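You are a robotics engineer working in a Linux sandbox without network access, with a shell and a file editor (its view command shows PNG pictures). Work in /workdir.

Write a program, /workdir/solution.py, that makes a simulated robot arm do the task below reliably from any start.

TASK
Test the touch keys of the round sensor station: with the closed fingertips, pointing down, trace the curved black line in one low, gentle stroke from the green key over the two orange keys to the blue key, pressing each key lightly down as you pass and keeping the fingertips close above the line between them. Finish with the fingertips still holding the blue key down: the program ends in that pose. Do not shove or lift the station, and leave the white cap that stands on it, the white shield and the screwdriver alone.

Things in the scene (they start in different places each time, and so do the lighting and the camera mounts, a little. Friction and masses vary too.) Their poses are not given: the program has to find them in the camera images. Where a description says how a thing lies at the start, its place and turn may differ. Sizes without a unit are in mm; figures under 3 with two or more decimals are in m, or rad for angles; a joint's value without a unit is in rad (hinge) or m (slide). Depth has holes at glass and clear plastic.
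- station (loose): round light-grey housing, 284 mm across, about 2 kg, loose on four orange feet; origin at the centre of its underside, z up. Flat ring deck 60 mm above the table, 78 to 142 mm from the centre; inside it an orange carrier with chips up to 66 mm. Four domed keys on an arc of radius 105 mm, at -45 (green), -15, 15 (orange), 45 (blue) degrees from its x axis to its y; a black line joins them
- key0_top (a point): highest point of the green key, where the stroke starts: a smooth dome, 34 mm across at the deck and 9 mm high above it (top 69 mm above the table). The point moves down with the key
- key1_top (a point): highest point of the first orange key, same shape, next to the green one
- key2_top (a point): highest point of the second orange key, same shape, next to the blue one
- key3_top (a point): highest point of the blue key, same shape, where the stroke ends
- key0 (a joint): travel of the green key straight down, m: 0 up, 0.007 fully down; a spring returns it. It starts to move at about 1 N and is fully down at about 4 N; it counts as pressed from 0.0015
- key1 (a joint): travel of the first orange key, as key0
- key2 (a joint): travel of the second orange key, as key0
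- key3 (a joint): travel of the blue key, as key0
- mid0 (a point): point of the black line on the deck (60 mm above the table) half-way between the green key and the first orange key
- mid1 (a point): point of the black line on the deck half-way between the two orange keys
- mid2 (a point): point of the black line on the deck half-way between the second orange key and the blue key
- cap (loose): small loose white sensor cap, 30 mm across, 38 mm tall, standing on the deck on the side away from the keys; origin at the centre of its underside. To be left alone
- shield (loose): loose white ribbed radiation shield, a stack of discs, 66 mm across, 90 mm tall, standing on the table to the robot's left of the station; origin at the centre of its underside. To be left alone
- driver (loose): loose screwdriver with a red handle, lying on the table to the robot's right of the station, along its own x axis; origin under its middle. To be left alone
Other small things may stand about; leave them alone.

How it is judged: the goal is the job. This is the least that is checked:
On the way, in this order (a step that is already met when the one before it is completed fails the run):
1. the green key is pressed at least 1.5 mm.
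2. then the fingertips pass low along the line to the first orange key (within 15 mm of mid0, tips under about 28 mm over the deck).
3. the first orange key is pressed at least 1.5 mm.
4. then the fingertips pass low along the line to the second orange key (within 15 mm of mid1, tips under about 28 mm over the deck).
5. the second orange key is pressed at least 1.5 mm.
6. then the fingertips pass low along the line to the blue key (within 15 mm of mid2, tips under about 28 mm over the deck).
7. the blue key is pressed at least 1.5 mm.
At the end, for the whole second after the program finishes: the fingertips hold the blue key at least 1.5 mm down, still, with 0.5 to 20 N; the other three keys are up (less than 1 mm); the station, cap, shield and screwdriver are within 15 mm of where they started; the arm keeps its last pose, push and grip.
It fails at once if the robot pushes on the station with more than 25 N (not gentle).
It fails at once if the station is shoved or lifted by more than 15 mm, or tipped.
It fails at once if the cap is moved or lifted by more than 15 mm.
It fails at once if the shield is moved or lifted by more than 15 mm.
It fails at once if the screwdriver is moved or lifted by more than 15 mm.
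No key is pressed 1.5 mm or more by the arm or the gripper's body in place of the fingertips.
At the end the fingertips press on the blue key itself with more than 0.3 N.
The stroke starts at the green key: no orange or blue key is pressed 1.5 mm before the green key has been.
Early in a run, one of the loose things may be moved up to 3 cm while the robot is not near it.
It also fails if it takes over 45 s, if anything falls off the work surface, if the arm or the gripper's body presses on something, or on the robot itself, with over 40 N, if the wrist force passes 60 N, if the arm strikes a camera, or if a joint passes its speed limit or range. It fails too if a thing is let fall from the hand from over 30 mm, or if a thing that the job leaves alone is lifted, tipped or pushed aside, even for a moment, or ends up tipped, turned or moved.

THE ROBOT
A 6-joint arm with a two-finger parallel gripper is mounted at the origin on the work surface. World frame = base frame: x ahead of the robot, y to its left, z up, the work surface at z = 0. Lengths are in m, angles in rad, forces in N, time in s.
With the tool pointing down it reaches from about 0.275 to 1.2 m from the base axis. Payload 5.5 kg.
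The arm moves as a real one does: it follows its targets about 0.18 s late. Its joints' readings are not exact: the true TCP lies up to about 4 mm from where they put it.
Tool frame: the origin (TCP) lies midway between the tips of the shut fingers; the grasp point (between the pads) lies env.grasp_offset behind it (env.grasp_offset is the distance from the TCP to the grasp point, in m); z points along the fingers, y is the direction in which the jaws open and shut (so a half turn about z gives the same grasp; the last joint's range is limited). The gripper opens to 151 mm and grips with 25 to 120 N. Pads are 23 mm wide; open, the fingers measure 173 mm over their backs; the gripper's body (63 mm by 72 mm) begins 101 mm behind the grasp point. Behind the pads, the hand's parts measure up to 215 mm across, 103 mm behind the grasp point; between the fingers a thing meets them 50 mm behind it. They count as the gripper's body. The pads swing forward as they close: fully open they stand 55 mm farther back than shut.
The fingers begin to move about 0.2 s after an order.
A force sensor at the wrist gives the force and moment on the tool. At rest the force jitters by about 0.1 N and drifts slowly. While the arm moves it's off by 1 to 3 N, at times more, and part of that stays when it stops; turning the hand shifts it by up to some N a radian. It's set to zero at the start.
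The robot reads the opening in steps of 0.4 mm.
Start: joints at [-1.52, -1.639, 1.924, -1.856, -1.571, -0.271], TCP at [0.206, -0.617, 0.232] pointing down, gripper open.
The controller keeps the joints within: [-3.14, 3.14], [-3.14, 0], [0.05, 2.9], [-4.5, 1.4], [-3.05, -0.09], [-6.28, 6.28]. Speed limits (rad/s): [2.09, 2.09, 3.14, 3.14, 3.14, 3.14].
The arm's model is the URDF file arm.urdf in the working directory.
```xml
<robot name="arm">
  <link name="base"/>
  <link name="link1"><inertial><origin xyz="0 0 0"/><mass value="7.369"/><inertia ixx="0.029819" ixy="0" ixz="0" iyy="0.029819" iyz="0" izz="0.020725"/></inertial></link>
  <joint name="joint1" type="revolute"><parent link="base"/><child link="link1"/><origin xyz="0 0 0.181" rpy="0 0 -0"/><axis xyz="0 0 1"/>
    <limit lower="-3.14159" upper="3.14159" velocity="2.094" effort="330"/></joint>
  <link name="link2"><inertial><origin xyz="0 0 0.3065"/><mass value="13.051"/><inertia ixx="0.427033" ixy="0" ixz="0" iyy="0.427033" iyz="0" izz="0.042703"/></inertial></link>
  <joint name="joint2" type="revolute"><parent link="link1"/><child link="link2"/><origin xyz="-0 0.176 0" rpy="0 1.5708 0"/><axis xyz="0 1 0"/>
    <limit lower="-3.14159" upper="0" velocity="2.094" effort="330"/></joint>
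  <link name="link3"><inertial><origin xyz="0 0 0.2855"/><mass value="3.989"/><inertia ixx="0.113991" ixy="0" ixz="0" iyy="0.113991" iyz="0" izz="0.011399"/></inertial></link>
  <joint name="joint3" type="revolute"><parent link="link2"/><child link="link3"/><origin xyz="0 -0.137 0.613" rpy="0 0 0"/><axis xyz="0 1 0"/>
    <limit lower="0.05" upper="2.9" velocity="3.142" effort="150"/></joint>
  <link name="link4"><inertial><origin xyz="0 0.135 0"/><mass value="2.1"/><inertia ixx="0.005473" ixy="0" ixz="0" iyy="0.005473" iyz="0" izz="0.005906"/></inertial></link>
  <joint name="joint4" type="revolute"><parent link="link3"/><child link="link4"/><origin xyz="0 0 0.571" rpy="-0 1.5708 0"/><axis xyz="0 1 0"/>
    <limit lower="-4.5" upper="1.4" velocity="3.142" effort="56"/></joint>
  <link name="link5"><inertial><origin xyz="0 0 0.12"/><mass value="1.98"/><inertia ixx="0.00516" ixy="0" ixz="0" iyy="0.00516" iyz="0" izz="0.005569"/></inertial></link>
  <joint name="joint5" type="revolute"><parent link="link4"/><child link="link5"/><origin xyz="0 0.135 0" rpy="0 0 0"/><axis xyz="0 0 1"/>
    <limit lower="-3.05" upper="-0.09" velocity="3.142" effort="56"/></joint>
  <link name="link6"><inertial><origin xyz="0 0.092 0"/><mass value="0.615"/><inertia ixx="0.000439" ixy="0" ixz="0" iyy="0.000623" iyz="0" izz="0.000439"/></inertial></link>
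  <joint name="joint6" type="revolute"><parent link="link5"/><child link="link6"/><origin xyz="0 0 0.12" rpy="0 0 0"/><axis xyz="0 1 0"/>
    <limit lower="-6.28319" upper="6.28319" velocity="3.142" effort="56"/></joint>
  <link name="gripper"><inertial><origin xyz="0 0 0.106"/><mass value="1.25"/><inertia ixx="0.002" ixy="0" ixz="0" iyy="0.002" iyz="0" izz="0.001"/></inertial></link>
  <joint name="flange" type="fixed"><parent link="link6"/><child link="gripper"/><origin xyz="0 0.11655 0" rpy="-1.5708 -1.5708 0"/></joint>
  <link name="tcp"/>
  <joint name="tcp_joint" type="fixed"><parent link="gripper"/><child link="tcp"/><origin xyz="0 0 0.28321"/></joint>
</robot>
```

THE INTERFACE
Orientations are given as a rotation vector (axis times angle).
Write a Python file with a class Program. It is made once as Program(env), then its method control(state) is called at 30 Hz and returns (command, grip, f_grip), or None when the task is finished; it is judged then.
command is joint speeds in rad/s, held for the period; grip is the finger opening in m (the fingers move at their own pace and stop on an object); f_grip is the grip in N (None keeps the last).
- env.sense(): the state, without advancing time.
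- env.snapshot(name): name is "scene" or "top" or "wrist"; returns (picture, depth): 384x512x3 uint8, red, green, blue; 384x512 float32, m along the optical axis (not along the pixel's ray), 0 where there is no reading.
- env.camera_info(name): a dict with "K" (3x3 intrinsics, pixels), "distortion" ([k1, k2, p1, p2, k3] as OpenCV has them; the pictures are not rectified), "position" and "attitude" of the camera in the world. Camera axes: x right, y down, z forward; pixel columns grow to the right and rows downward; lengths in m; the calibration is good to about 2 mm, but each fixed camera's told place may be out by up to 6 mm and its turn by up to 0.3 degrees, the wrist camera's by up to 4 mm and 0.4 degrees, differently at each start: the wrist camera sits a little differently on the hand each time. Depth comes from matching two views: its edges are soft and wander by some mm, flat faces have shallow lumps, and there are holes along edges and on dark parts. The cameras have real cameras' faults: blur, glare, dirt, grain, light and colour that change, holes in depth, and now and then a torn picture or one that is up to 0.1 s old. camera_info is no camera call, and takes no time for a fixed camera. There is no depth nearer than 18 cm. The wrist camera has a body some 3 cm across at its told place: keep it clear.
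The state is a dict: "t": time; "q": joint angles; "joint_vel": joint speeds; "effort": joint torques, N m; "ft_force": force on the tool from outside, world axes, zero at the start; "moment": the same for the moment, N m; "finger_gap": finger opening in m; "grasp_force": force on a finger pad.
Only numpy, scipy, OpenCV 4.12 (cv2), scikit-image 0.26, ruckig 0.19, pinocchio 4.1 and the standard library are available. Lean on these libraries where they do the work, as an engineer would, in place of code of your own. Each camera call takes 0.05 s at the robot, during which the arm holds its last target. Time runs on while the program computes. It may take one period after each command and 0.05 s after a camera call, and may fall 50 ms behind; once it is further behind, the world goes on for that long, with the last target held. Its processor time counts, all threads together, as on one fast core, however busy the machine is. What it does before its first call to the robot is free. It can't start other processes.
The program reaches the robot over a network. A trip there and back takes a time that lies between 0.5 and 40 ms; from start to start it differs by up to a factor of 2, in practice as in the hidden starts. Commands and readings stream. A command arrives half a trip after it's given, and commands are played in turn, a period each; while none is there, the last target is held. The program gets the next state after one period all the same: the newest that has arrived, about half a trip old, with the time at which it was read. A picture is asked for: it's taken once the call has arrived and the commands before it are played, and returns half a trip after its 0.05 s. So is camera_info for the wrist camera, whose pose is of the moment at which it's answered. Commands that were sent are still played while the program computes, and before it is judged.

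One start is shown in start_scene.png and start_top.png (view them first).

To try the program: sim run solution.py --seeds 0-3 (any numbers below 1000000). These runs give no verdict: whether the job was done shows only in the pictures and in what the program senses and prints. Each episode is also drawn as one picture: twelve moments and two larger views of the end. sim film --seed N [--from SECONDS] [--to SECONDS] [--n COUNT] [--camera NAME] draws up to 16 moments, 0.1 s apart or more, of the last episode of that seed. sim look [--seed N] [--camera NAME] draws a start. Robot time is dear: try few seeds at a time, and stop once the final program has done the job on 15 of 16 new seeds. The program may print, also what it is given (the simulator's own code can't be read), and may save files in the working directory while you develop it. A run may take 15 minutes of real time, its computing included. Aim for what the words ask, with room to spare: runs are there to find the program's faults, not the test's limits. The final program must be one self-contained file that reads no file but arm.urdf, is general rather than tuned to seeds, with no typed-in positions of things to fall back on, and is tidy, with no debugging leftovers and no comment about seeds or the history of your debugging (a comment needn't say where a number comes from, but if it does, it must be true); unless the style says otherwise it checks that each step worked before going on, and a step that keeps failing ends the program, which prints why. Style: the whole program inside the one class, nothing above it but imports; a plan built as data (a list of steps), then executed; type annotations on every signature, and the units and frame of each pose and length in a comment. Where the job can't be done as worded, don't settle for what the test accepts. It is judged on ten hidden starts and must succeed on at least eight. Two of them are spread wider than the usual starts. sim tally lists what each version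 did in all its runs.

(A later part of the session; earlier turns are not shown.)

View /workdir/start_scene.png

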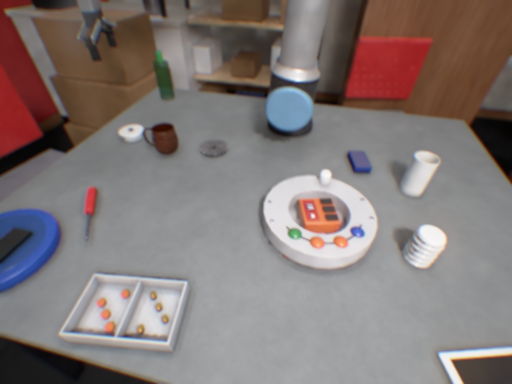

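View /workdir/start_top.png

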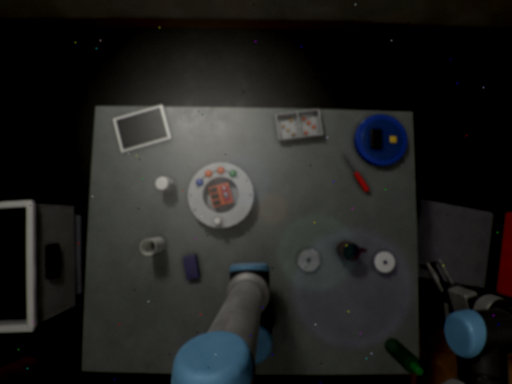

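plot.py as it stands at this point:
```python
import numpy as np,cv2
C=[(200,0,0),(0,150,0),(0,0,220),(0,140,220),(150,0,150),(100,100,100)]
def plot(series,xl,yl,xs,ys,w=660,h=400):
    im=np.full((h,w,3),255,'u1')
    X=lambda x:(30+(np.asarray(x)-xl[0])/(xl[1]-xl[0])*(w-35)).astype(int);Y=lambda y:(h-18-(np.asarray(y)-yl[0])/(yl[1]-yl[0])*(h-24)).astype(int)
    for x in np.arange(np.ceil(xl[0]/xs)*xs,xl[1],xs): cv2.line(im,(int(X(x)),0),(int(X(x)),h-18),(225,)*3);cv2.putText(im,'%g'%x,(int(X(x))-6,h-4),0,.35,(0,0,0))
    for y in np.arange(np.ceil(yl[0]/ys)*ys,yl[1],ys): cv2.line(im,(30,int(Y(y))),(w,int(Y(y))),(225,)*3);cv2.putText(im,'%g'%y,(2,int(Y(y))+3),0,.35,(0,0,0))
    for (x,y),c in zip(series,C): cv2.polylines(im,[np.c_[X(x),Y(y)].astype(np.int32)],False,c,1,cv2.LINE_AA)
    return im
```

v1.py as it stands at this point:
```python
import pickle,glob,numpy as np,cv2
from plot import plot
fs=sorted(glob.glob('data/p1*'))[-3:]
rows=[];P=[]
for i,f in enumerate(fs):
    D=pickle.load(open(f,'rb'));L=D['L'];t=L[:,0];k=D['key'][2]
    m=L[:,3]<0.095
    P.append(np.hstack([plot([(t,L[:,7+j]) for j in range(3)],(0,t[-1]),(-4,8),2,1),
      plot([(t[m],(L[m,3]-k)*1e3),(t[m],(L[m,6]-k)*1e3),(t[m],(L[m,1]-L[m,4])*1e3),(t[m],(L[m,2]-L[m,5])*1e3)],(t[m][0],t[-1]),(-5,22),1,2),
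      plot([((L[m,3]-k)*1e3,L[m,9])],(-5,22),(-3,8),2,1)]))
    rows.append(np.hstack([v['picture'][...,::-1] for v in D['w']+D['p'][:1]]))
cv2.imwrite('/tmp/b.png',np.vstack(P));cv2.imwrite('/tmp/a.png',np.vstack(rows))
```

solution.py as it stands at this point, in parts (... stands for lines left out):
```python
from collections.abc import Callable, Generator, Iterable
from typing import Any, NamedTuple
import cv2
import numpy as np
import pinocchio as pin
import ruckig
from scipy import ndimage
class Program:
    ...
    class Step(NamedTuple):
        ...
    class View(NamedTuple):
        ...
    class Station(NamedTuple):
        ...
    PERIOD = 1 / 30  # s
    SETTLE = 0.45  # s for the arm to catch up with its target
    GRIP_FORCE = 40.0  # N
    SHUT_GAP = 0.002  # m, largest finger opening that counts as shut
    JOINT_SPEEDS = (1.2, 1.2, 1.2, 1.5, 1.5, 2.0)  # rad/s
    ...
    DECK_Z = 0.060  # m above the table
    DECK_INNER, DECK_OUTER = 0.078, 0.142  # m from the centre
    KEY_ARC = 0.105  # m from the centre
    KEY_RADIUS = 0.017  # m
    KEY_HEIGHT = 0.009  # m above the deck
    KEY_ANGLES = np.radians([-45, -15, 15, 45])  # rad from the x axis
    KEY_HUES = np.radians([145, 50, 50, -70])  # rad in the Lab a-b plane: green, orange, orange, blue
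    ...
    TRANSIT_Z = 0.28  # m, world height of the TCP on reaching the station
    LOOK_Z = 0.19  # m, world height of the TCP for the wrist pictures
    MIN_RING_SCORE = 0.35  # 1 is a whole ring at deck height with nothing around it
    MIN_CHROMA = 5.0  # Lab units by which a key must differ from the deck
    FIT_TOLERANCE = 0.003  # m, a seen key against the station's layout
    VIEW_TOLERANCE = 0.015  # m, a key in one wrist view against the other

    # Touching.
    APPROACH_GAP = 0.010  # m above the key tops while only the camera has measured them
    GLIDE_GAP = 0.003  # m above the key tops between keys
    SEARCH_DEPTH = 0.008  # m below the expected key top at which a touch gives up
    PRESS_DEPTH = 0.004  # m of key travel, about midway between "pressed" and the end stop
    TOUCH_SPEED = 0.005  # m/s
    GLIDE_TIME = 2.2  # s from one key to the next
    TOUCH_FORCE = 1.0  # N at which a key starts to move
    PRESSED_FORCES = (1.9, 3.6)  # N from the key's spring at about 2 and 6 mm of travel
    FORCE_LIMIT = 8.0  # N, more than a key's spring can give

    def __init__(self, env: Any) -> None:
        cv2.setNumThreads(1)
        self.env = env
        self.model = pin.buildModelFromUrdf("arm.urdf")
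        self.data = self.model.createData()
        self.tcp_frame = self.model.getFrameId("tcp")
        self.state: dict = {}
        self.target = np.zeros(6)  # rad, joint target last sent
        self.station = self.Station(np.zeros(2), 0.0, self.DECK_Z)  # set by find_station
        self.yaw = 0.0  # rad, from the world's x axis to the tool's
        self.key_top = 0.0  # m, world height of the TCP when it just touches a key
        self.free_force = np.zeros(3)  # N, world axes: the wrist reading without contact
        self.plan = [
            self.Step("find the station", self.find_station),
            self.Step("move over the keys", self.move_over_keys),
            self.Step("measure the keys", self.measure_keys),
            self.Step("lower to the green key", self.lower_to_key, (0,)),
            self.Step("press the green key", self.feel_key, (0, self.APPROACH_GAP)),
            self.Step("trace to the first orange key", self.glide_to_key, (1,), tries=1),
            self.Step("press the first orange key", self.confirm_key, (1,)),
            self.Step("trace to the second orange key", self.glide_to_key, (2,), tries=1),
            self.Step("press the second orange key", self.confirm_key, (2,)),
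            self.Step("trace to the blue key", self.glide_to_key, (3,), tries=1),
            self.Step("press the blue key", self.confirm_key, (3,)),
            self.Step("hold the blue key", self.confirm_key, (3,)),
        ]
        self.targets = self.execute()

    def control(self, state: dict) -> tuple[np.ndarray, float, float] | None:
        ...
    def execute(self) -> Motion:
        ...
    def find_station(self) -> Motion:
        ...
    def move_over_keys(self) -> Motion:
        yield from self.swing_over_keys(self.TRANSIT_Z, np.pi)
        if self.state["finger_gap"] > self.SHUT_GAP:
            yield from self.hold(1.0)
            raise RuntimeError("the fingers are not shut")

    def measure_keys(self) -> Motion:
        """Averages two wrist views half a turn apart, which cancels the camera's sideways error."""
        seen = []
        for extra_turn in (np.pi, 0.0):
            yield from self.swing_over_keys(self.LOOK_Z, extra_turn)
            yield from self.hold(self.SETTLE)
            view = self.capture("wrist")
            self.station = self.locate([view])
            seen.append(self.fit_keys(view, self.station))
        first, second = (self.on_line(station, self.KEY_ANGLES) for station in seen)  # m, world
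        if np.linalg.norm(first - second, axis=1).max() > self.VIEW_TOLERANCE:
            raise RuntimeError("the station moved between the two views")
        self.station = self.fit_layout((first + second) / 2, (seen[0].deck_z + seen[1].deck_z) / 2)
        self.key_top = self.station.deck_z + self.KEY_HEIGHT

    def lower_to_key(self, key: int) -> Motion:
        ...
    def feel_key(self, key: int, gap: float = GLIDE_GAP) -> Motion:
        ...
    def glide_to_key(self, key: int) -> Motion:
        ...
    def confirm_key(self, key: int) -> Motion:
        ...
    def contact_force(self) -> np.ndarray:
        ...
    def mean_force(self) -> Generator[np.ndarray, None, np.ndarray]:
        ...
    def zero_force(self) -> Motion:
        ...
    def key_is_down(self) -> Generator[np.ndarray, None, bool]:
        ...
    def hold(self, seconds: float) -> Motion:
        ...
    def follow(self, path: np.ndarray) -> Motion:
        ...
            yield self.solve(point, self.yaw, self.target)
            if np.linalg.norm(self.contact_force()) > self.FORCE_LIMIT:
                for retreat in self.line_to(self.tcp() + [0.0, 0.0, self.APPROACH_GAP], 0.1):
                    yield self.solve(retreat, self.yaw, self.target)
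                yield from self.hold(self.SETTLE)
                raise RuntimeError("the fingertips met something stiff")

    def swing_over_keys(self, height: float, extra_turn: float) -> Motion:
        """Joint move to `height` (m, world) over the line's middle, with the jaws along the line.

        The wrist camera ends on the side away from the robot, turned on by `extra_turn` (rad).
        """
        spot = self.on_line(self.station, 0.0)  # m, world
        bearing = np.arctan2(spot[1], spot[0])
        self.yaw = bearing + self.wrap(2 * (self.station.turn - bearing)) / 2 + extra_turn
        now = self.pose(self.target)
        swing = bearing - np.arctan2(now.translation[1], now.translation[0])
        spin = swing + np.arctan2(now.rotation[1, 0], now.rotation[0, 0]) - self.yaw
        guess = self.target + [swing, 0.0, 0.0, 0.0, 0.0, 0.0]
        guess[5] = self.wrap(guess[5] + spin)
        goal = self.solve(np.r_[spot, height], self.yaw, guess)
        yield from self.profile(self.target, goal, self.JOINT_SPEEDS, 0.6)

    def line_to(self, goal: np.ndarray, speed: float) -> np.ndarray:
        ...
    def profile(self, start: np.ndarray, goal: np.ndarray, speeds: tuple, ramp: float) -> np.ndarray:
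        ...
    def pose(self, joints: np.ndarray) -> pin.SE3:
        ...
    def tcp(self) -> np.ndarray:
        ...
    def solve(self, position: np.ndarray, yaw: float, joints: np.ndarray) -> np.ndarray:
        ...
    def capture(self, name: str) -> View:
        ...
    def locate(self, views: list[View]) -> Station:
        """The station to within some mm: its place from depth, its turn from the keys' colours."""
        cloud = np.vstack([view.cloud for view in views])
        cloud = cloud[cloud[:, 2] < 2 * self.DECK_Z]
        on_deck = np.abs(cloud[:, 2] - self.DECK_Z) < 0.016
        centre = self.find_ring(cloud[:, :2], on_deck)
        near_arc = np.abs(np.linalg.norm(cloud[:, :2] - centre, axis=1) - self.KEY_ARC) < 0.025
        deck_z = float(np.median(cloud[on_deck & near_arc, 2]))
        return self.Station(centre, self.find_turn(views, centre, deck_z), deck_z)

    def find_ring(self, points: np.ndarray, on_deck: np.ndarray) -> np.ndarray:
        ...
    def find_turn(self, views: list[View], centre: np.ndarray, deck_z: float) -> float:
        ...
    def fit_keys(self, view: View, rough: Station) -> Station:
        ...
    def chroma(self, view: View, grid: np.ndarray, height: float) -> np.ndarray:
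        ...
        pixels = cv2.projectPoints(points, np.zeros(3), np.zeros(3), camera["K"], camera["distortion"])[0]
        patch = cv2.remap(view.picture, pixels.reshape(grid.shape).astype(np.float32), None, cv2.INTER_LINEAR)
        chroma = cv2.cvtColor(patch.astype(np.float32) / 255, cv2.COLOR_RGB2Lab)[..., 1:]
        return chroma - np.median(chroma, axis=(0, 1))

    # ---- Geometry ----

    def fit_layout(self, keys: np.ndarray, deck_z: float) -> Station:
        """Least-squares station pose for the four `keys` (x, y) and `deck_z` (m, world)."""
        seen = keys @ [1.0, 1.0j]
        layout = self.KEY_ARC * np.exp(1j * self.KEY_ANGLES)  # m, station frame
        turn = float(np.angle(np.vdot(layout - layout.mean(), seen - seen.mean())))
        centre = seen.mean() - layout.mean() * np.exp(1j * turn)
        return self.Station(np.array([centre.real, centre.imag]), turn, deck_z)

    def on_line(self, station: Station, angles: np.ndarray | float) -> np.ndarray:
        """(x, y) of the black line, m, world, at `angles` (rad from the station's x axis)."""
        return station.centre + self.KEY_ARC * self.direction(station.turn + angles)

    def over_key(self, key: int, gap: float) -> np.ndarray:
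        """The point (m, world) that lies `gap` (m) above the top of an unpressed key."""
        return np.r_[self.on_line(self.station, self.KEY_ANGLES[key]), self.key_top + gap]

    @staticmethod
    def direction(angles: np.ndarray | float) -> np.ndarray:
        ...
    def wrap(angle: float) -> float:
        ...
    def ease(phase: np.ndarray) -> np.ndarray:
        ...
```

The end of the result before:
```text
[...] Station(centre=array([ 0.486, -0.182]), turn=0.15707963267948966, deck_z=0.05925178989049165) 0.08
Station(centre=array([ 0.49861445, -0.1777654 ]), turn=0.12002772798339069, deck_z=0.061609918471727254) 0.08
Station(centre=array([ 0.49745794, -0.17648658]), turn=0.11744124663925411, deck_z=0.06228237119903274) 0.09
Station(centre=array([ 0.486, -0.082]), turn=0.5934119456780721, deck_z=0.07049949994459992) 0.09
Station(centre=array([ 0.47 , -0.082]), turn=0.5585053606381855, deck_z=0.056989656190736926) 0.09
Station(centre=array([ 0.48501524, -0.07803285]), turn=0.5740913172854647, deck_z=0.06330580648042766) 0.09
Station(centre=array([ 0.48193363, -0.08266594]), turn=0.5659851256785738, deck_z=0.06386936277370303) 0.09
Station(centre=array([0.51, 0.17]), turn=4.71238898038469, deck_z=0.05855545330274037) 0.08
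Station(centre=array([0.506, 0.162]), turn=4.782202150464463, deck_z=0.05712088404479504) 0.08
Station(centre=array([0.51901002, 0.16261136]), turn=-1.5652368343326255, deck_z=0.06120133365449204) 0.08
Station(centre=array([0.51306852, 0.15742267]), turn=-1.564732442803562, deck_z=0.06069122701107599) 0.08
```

```bash
cd /workdir; sed -i 's/self.DECK_Z) < 0.016/self.DECK_Z) < 0.02/' solution.py; cat solution.py logwrap.py > dev.py; sim run dev.py --seeds 0,4,5,6 || sim run dev.py --seeds 4-7
cat > v2.py <<'E'
import pickle,glob,numpy as np,cv2,sys
from plot import plot
from solution import Program
n=int(sys.argv[1]);P=[]
for f in sorted(glob.glob('data/r_*'))[-n:]:
    D=pickle.load(open(f,'rb'));L=D['L'];t=L[:,0];k=D['top'];c,turn,dz=D['station']
    m=L[:,3]<k+0.012
    a=(np.arctan2(L[:,2]-c[1],L[:,1]-c[0])-turn+np.pi)%(2*np.pi)-np.pi
    r=np.hypot(L[:,2]-c[1],L[:,1]-c[0])
    print(f,'radial err mm',np.abs(r[m]-.105).max()*1e3)
    F=L[:,7:10]-L[m][10:25,7:10].mean(0)
    P.append(np.hstack([plot([(t[m],F[m,j]) for j in range(3)],(t[m][0],t[-1]),(-4,6),1,1,h=300),
      plot([(a[m]*105,(L[m,3]-k)*1e3+9)],(-90,90),(0,20),10,2,h=300),
      plot([((L[m,3]-k)*1e3,F[m,2])],(-6,6),(-1,5),1,1,w=400,h=300),D['end'][84:384,100:400,::-1]]))
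cv2.imwrite('/tmp/b.png',np.vstack(P))
E
python3 v2.py 4
```

View /tmp/b.png

```text
seed 0: ran (23.38 s, 0.42 s of it while the program computed)
  peaks (forces smoothed over 0.04 s; joint_speed as a share of its limit): {'wrist_N': 3.84, 'joint_speed': 0.63}
  printed:
    Done: all four keys pressed, holding the blue key.
    centre [ 0.561 -0.163] turn -140 top-cam -1.7 viewdiff [4.7 4.8 5.  5.1] push [2.48, 2.48, 2.54, 2.63, 2.76]
seed 4: ran (22.87 s, 0.25 s of it while the program computed)
  peaks (forces smoothed over 0.04 s; joint_speed as a share of its limit): {'wrist_N': 3.93, 'joint_speed': 0.63}
  printed:
    Done: all four keys pressed, holding the blue key.
    centre [0.625 0.054] turn -166 top-cam 2.8 viewdiff [0.4 0.4 0.4 0.4] push [2.44, 2.56, 2.39, 2.53, 2.6]
seed 5: ran (23.42 s, 0.39 s of it while the program computed)
  peaks (forces smoothed over 0.04 s; joint_speed as a share of its limit): {'wrist_N': 3.49, 'joint_speed': 0.63}
  printed:
    Done: all four keys pressed, holding the blue key.
    centre [0.486 0.083] turn 24 top-cam 0.7 viewdiff [6.3 6.4 6.5 6.6] push [2.4, 2.36, 2.23, 2.37, 2.41]
seed 6: ran (24.3 s, 0.38 s of it while the program computed)
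  peaks (forces smoothed over 0.04 s; joint_speed as a share of its limit): {'wrist_N': 3.48, 'joint_speed': 0.63}
  printed:
    Done: all four keys pressed, holding the blue key.
    centre [ 0.558 -0.003] turn 3 top-cam -3.5 viewdiff [2.6 2.5 2.6 2.6] push [2.39, 2.33, 2.45, 2.27, 2.22]
seed 0 drawn, picture: /workdir/pics/film_8_0.png
seed 4 drawn, picture: /workdir/pics/film_8_4.png
seed 5 drawn, picture: /workdir/pics/film_8_5.png
seed 6 drawn, picture: /workdir/pics/film_8_6.png
4 run
data/r_1799217478436_55776.pkl radial err mm 0.20551861844014807
data/r_1799217478673_62469.pkl radial err mm 0.14370174444275352
data/r_1799217479009_48591.pkl radial err mm 0.20203883885810958
data/r_1799217481007_56118.pkl radial err mm 0.1406314607506759
```

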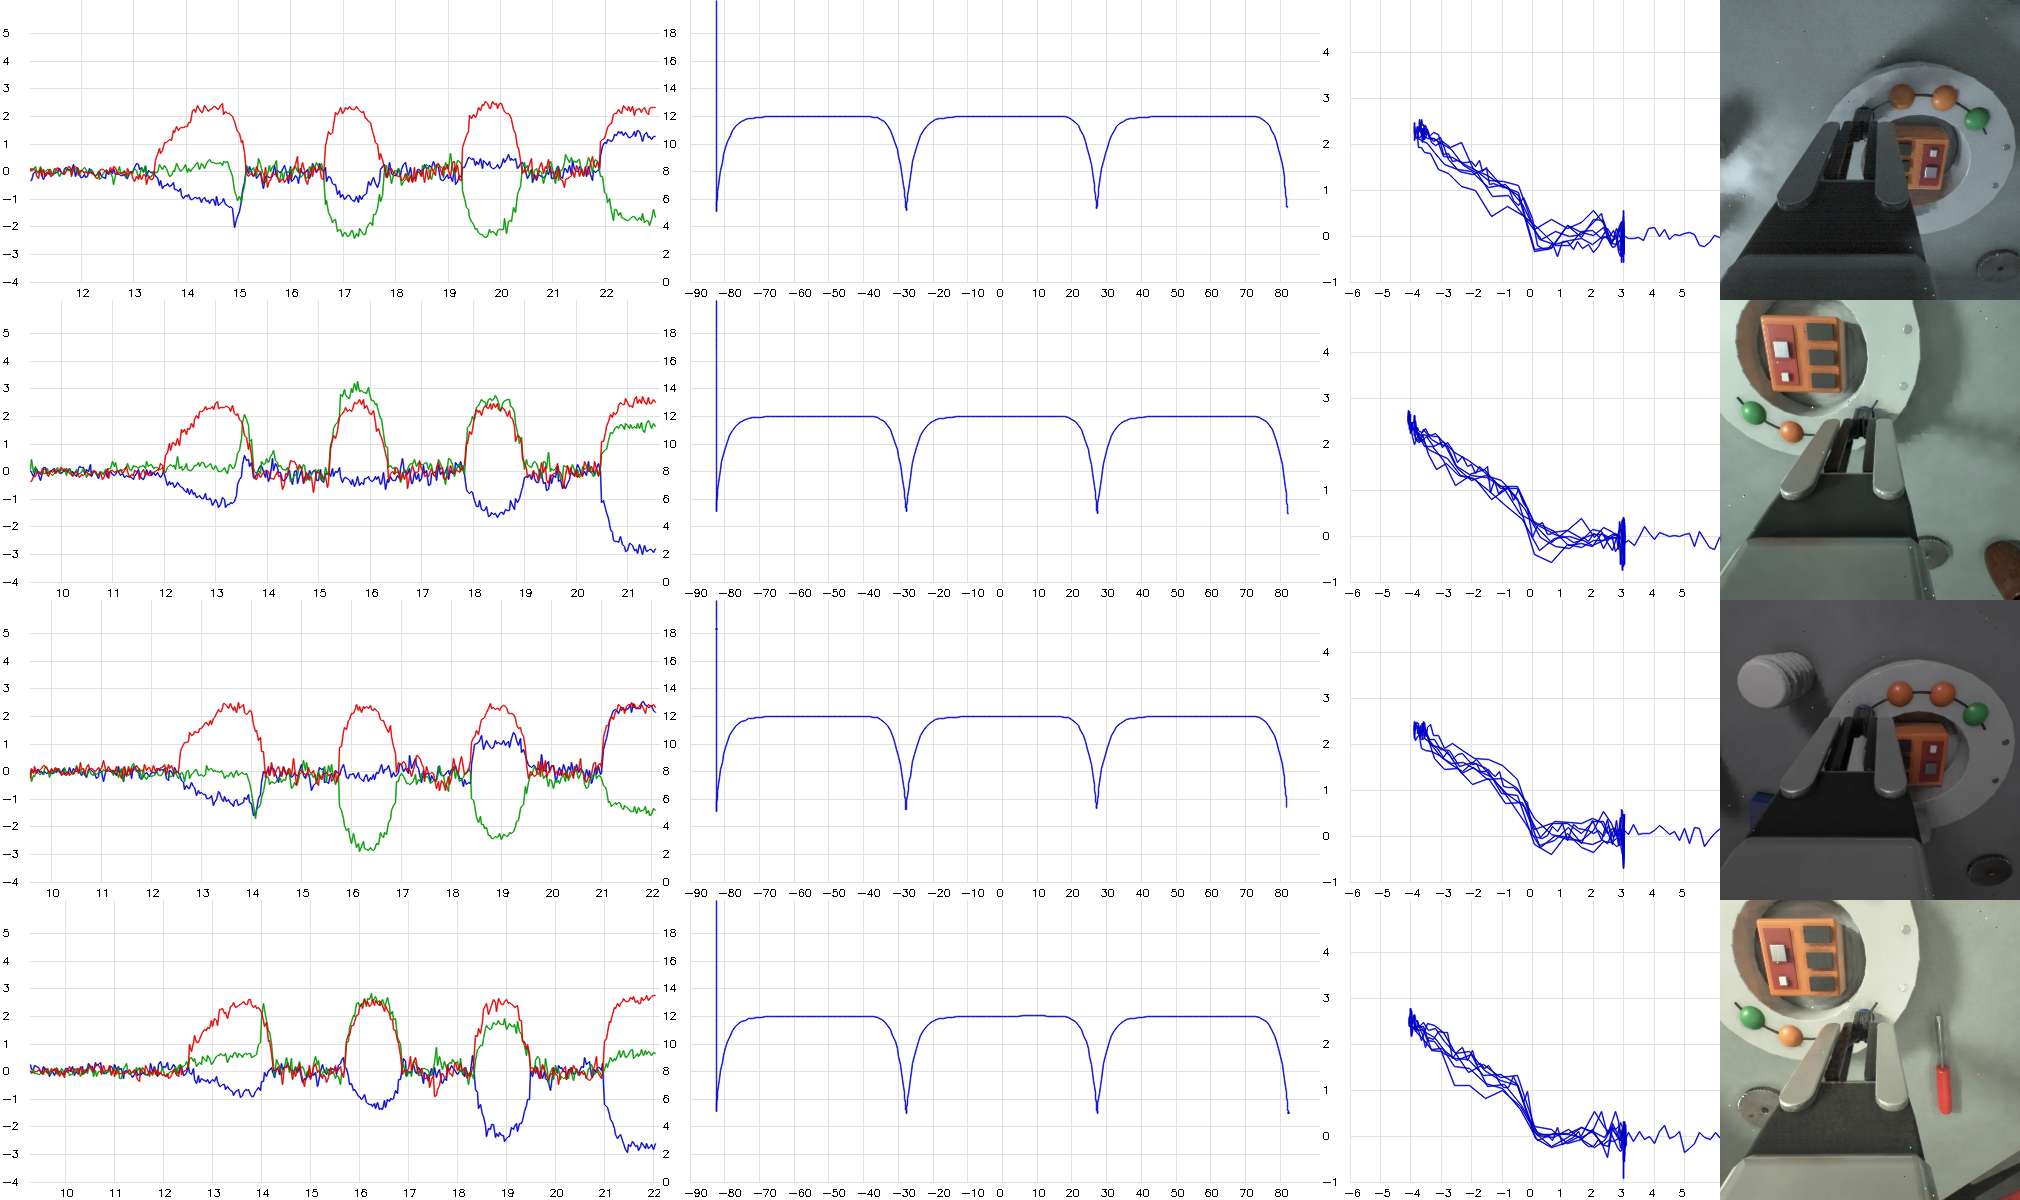

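View /workdir/pics/film_8_5.png

```bash
cd /workdir; cat > off2.py <<'E'
# offline stress: reach / joint speeds / camera clearance for synthetic stations
import numpy as np, pinocchio as pin
from solution import Program
q0=np.array([-1.52,-1.639,1.924,-1.856,-1.571,-0.271]);rng=np.random.default_rng(0)
lim=np.array([2.09,2.09,3.14,3.14,3.14,3.14]);worst=[];fail=0
for i in range(300):
    p=Program(None);p.target=q0.copy();c=np.array([rng.uniform(.38,.72),rng.uniform(-.3,.3)])
    p.station=p.Station(c,rng.uniform(-np.pi,np.pi),.06);p.key_top=.069
    p.state={'ft_force':np.zeros(3),'q':q0};Q=[q0]
    def run(g):
        for q in g: p.target=q;p.state['q']=q;Q.append(q)
    try:
        run(p.swing_over_keys(.28,np.pi));n=len(Q);run(p.swing_over_keys(.19,np.pi));run(p.swing_over_keys(.19,0));run(p.lower_to_key(0))
        run(p.follow(p.line_to(p.over_key(0,-.004),.02)))
        for k in (1,2,3): run(p.glide_to_key(k))
    except RuntimeError as e: print(c,e);continue
    Q=np.array(Q);T=[p.pose(q) for q in Q]
    cam=np.array([t.act(np.array([.091,.018,-.223])) for t in T])
    worst.append([(np.abs(np.diff(Q,axis=0))*30/lim).max(),-min(t.translation[2] for t in T[:n]),-np.linalg.norm(cam-[1.01,.06,.53],axis=1).min(),len(Q)/30,np.abs(Q[:,5]).max(),max(t.rotation[2,2] for t in T),Q[:,2].max()])
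print(np.max(worst,0))
E
python3 off2.py
```

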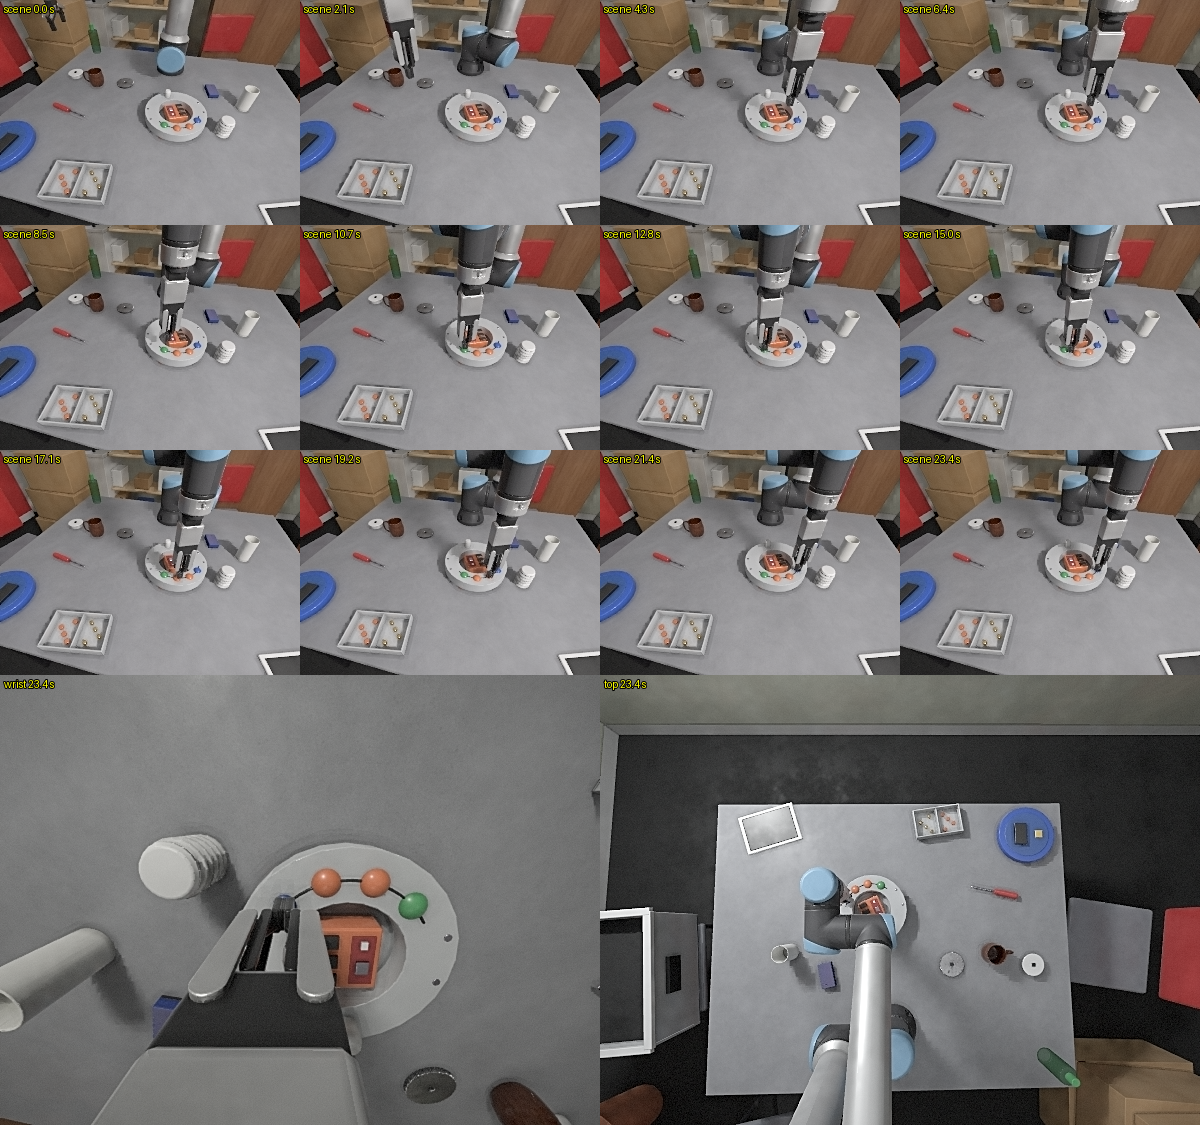

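```text
[ 0.63694268 -0.23229561 -0.16945492 18.9         3.43720975 -0.99999996
  2.62728106]
```

```bash
cd /workdir; python3 - <<'E'
s=open('solution.py').read()
def rep(a,b):
    global s
    assert s.count(a)==1,a
    s=s.replace(a,b)
rep("self.swing_over_keys(self.TRANSIT_Z, np.pi)","self.swing_over_keys(self.TRANSIT_Z, self.stroke_yaw() + np.pi)")
rep('''        seen = []
        for extra_turn in (np.pi, 0.0):
            yield from self.swing_over_keys(self.LOOK_Z, extra_turn)''','''        self.yaw = self.stroke_yaw()
        seen = []
        for yaw in (self.yaw + np.pi, self.yaw):
            yield from self.swing_over_keys(self.LOOK_Z, yaw)''')
rep('''extra_turn: float) -> Motion:
        """Joint move to `height` (m, world) over the line's middle, with the jaws along the line.

        The wrist camera ends on the side away from the robot, turned on by `extra_turn` (rad).
        """
        spot = self.on_line(self.station, 0.0)  # m, world
        bearing = np.arctan2(spot[1], spot[0])
        self.yaw = bearing + self.wrap(2 * (self.station.turn - bearing)) / 2 + extra_turn
        now = self.pose(self.target)
        swing = bearing - np.arctan2(now.translation[1], now.translation[0])
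        spin = swing + np.arctan2(now.rotation[1, 0], now.rotation[0, 0]) - self.yaw
''','''yaw: float) -> Motion:
        """Joint move to `height` (m, world) over the line's middle, with the tool at `yaw` (rad, world)."""
        spot = self.on_line(self.station, 0.0)  # m, world
        now = self.pose(self.target)
        swing = np.arctan2(spot[1], spot[0]) - np.arctan2(now.translation[1], now.translation[0])
        spin = swing + np.arctan2(now.rotation[1, 0], now.rotation[0, 0]) - yaw
''')
rep("np.r_[spot, height], self.yaw, guess","np.r_[spot, height], yaw, guess")
rep('''    def over_key(self''','''    def stroke_yaw(self) -> float:
        """Tool yaw (rad, world) with the jaws along the line and the wrist camera away from the robot."""
        spot = self.on_line(self.station, 0.0)  # m, world
        bearing = np.arctan2(spot[1], spot[0])
        return bearing + self.wrap(2 * (self.station.turn - bearing)) / 2

    def over_key(self''')
rep("PRESS_DEPTH = 0.004  #","PRESS_DEPTH = 0.0044  #")
rep("self.yaw = 0.0  # rad, from the world's x axis to the tool's","self.yaw = 0.0  # rad, from the world's x axis to the tool's during the stroke")
rep('''    def fit_layout(self, keys: np.ndarray, deck_z: float) -> Station:
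        """Least-squares station pose for the four `keys` (x, y) and `deck_z` (m, world)."""
        seen = keys @ [1.0, 1.0j]''','''    def fit_layout(self, keys: np.ndarray, deck_z: float) -> Station:
        """Least-squares station pose for the four `keys` (x, y) and `deck_z` (m, world)."""
        seen = keys @ [1.0, 1.0j]  # m, world, as x + iy''')
open('solution.py','w').write(s)
E
cat > off3.py <<'E'
import pickle,glob,numpy as np,cv2,sys
from solution import Program
p=Program(None);rng=np.random.default_rng(0)
def deg(im,k):
    f=im.astype(float)
    f={0:f,1:f*.45,2:f*1.9,3:f*[1.2,1,.7],4:f*[.75,1,1.25],5:f*.5+90,6:cv2.GaussianBlur(f,(0,0),1.5)+rng.normal(0,4,f.shape)}[k]
    return np.clip(f,0,255).astype('u1')
for f in sorted(glob.glob('data/r_*'))[-int(sys.argv[1]):]:
    D=pickle.load(open(f,'rb'));V=D['views'];out=[]
    for k in range(7):
        W=[p.View(c,deg(im,k),cl.astype(float)) for n,c,im,cl in V]
        try:
            s=p.locate(W[:2]);e=[abs(np.degrees(p.wrap(s.turn-D['station'][1])))]
            for w,ref in zip(W[-2:],D['fits'][-2:]):
                s=p.fit_keys(w,p.locate([w]));e.append(1e3*np.linalg.norm(p.on_line(s,p.KEY_ANGLES)-p.on_line(p.Station(*ref),p.KEY_ANGLES),axis=1).max())
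            out.append('%.0f/%.1f'%(e[0],max(e[1:])))
        except RuntimeError as x: out.append(str(x))
    print(out)
E
python3 off3.py 4; cat solution.py logwrap.py > dev.py; sim run dev.py --seeds 100-105;python3 v2.py 6
```

View /tmp/b.png

```text
['0/0.1', '0/0.2', '2/0.4', '0/1.3', '0/0.6', '0/0.1', '0/0.7']
['2/0.1', '2/0.1', '1/0.5', '1/1.2', '1/0.5', '2/0.2', '2/0.6']
['1/0.0', '1/0.4', '3/0.1', '1/1.5', '1/0.7', '1/0.3', '1/0.7']
['1/0.1', '1/0.1', '0/3.7', '1/0.9', '1/0.5', '2/0.2', '1/0.3']
seed 100: ran (24.08 s, 0.33 s of it while the program computed)
  peaks (forces smoothed over 0.04 s; joint_speed as a share of its limit): {'wrist_N': 4.01, 'joint_speed': 0.63}
  printed:
    Done: all four keys pressed, holding the blue key.
    centre [0.59  0.143] turn -160 top-cam -2.5 viewdiff [3.7 3.6 3.5 3.5] push [2.68, 2.69, 2.45, 2.75, 2.77]
seed 101: ran (23.77 s, 0.34 s of it while the program computed)
  peaks (forces smoothed over 0.04 s; joint_speed as a share of its limit): {'wrist_N': 3.85, 'joint_speed': 0.63}
  printed:
    Done: all four keys pressed, holding the blue key.
    centre [ 0.562 -0.027] turn 167 top-cam -0.2 viewdiff [5.1 5.1 5.1 5.1] push [2.49, 2.56, 2.55, 2.71, 2.71]
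seed 102: ran (22.7 s, 0.38 s of it while the program computed)
  peaks (forces smoothed over 0.04 s; joint_speed as a share of its limit): {'wrist_N': 3.72, 'joint_speed': 0.63}
  printed:
    Done: all four keys pressed, holding the blue key.
    centre [0.606 0.121] turn -10 top-cam 4.0 viewdiff [2.2 2.1 2.  1.9] push [2.55, 2.6, 2.62, 2.52, 2.57]
seed 103: ran (23.78 s, 0.39 s of it while the program computed)
  peaks (forces smoothed over 0.04 s; joint_speed as a share of its limit): {'wrist_N': 3.72, 'joint_speed': 0.63}
  printed:
    Done: all four keys pressed, holding the blue key.
    centre [ 0.539 -0.14 ] turn 147 top-cam -1.3 viewdiff [5.6 5.6 5.6 5.6] push [2.6, 2.52, 2.68, 2.5, 2.59]
seed 104: ran (23.34 s, 0.38 s of it while the program computed)
  peaks (forces smoothed over 0.04 s; joint_speed as a share of its limit): {'wrist_N': 3.78, 'joint_speed': 0.63}
  printed:
    Done: all four keys pressed, holding the blue key.
    centre [0.607 0.059] turn -38 top-cam 0.0 viewdiff [5.4 4.6 3.7 3.2] push [2.46, 2.65, 2.8, 2.64, 2.63]
seed 105: ran (23.39 s, 0.23 s of it while the program computed)
  peaks (forces smoothed over 0.04 s; joint_speed as a share of its limit): {'wrist_N': 3.8, 'joint_speed': 0.63}
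  printed:
    Done: all four keys pressed, holding the blue key.
    centre [0.553 0.074] turn 79 top-cam -1.0 viewdiff [6.6 6.7 6.7 6.6] push [2.59, 2.44, 2.58, 2.52, 2.63]
seed 100 drawn, picture: /workdir/pics/film_14_100.png
seed 101 drawn, picture: /workdir/pics/film_14_101.png
seed 102 drawn, picture: /workdir/pics/film_14_102.png
seed 103 drawn, picture: /workdir/pics/film_14_103.png
seed 104 drawn, picture: /workdir/pics/film_14_104.png
seed 105 drawn, picture: /workdir/pics/film_14_105.png
6 run
data/r_1799217574120_53895.pkl radial err mm 0.2035024698488902
data/r_1799217574849_56229.pkl radial err mm 0.1882791978471826
data/r_1799217575109_59020.pkl radial err mm 0.1447984273932057
data/r_1799217575824_60556.pkl radial err mm 0.2079721077668517
data/r_1799217601661_60672.pkl radial err mm 0.21473617433524772
data/r_1799217601911_55287.pkl radial err mm 0.1947648357826931
```

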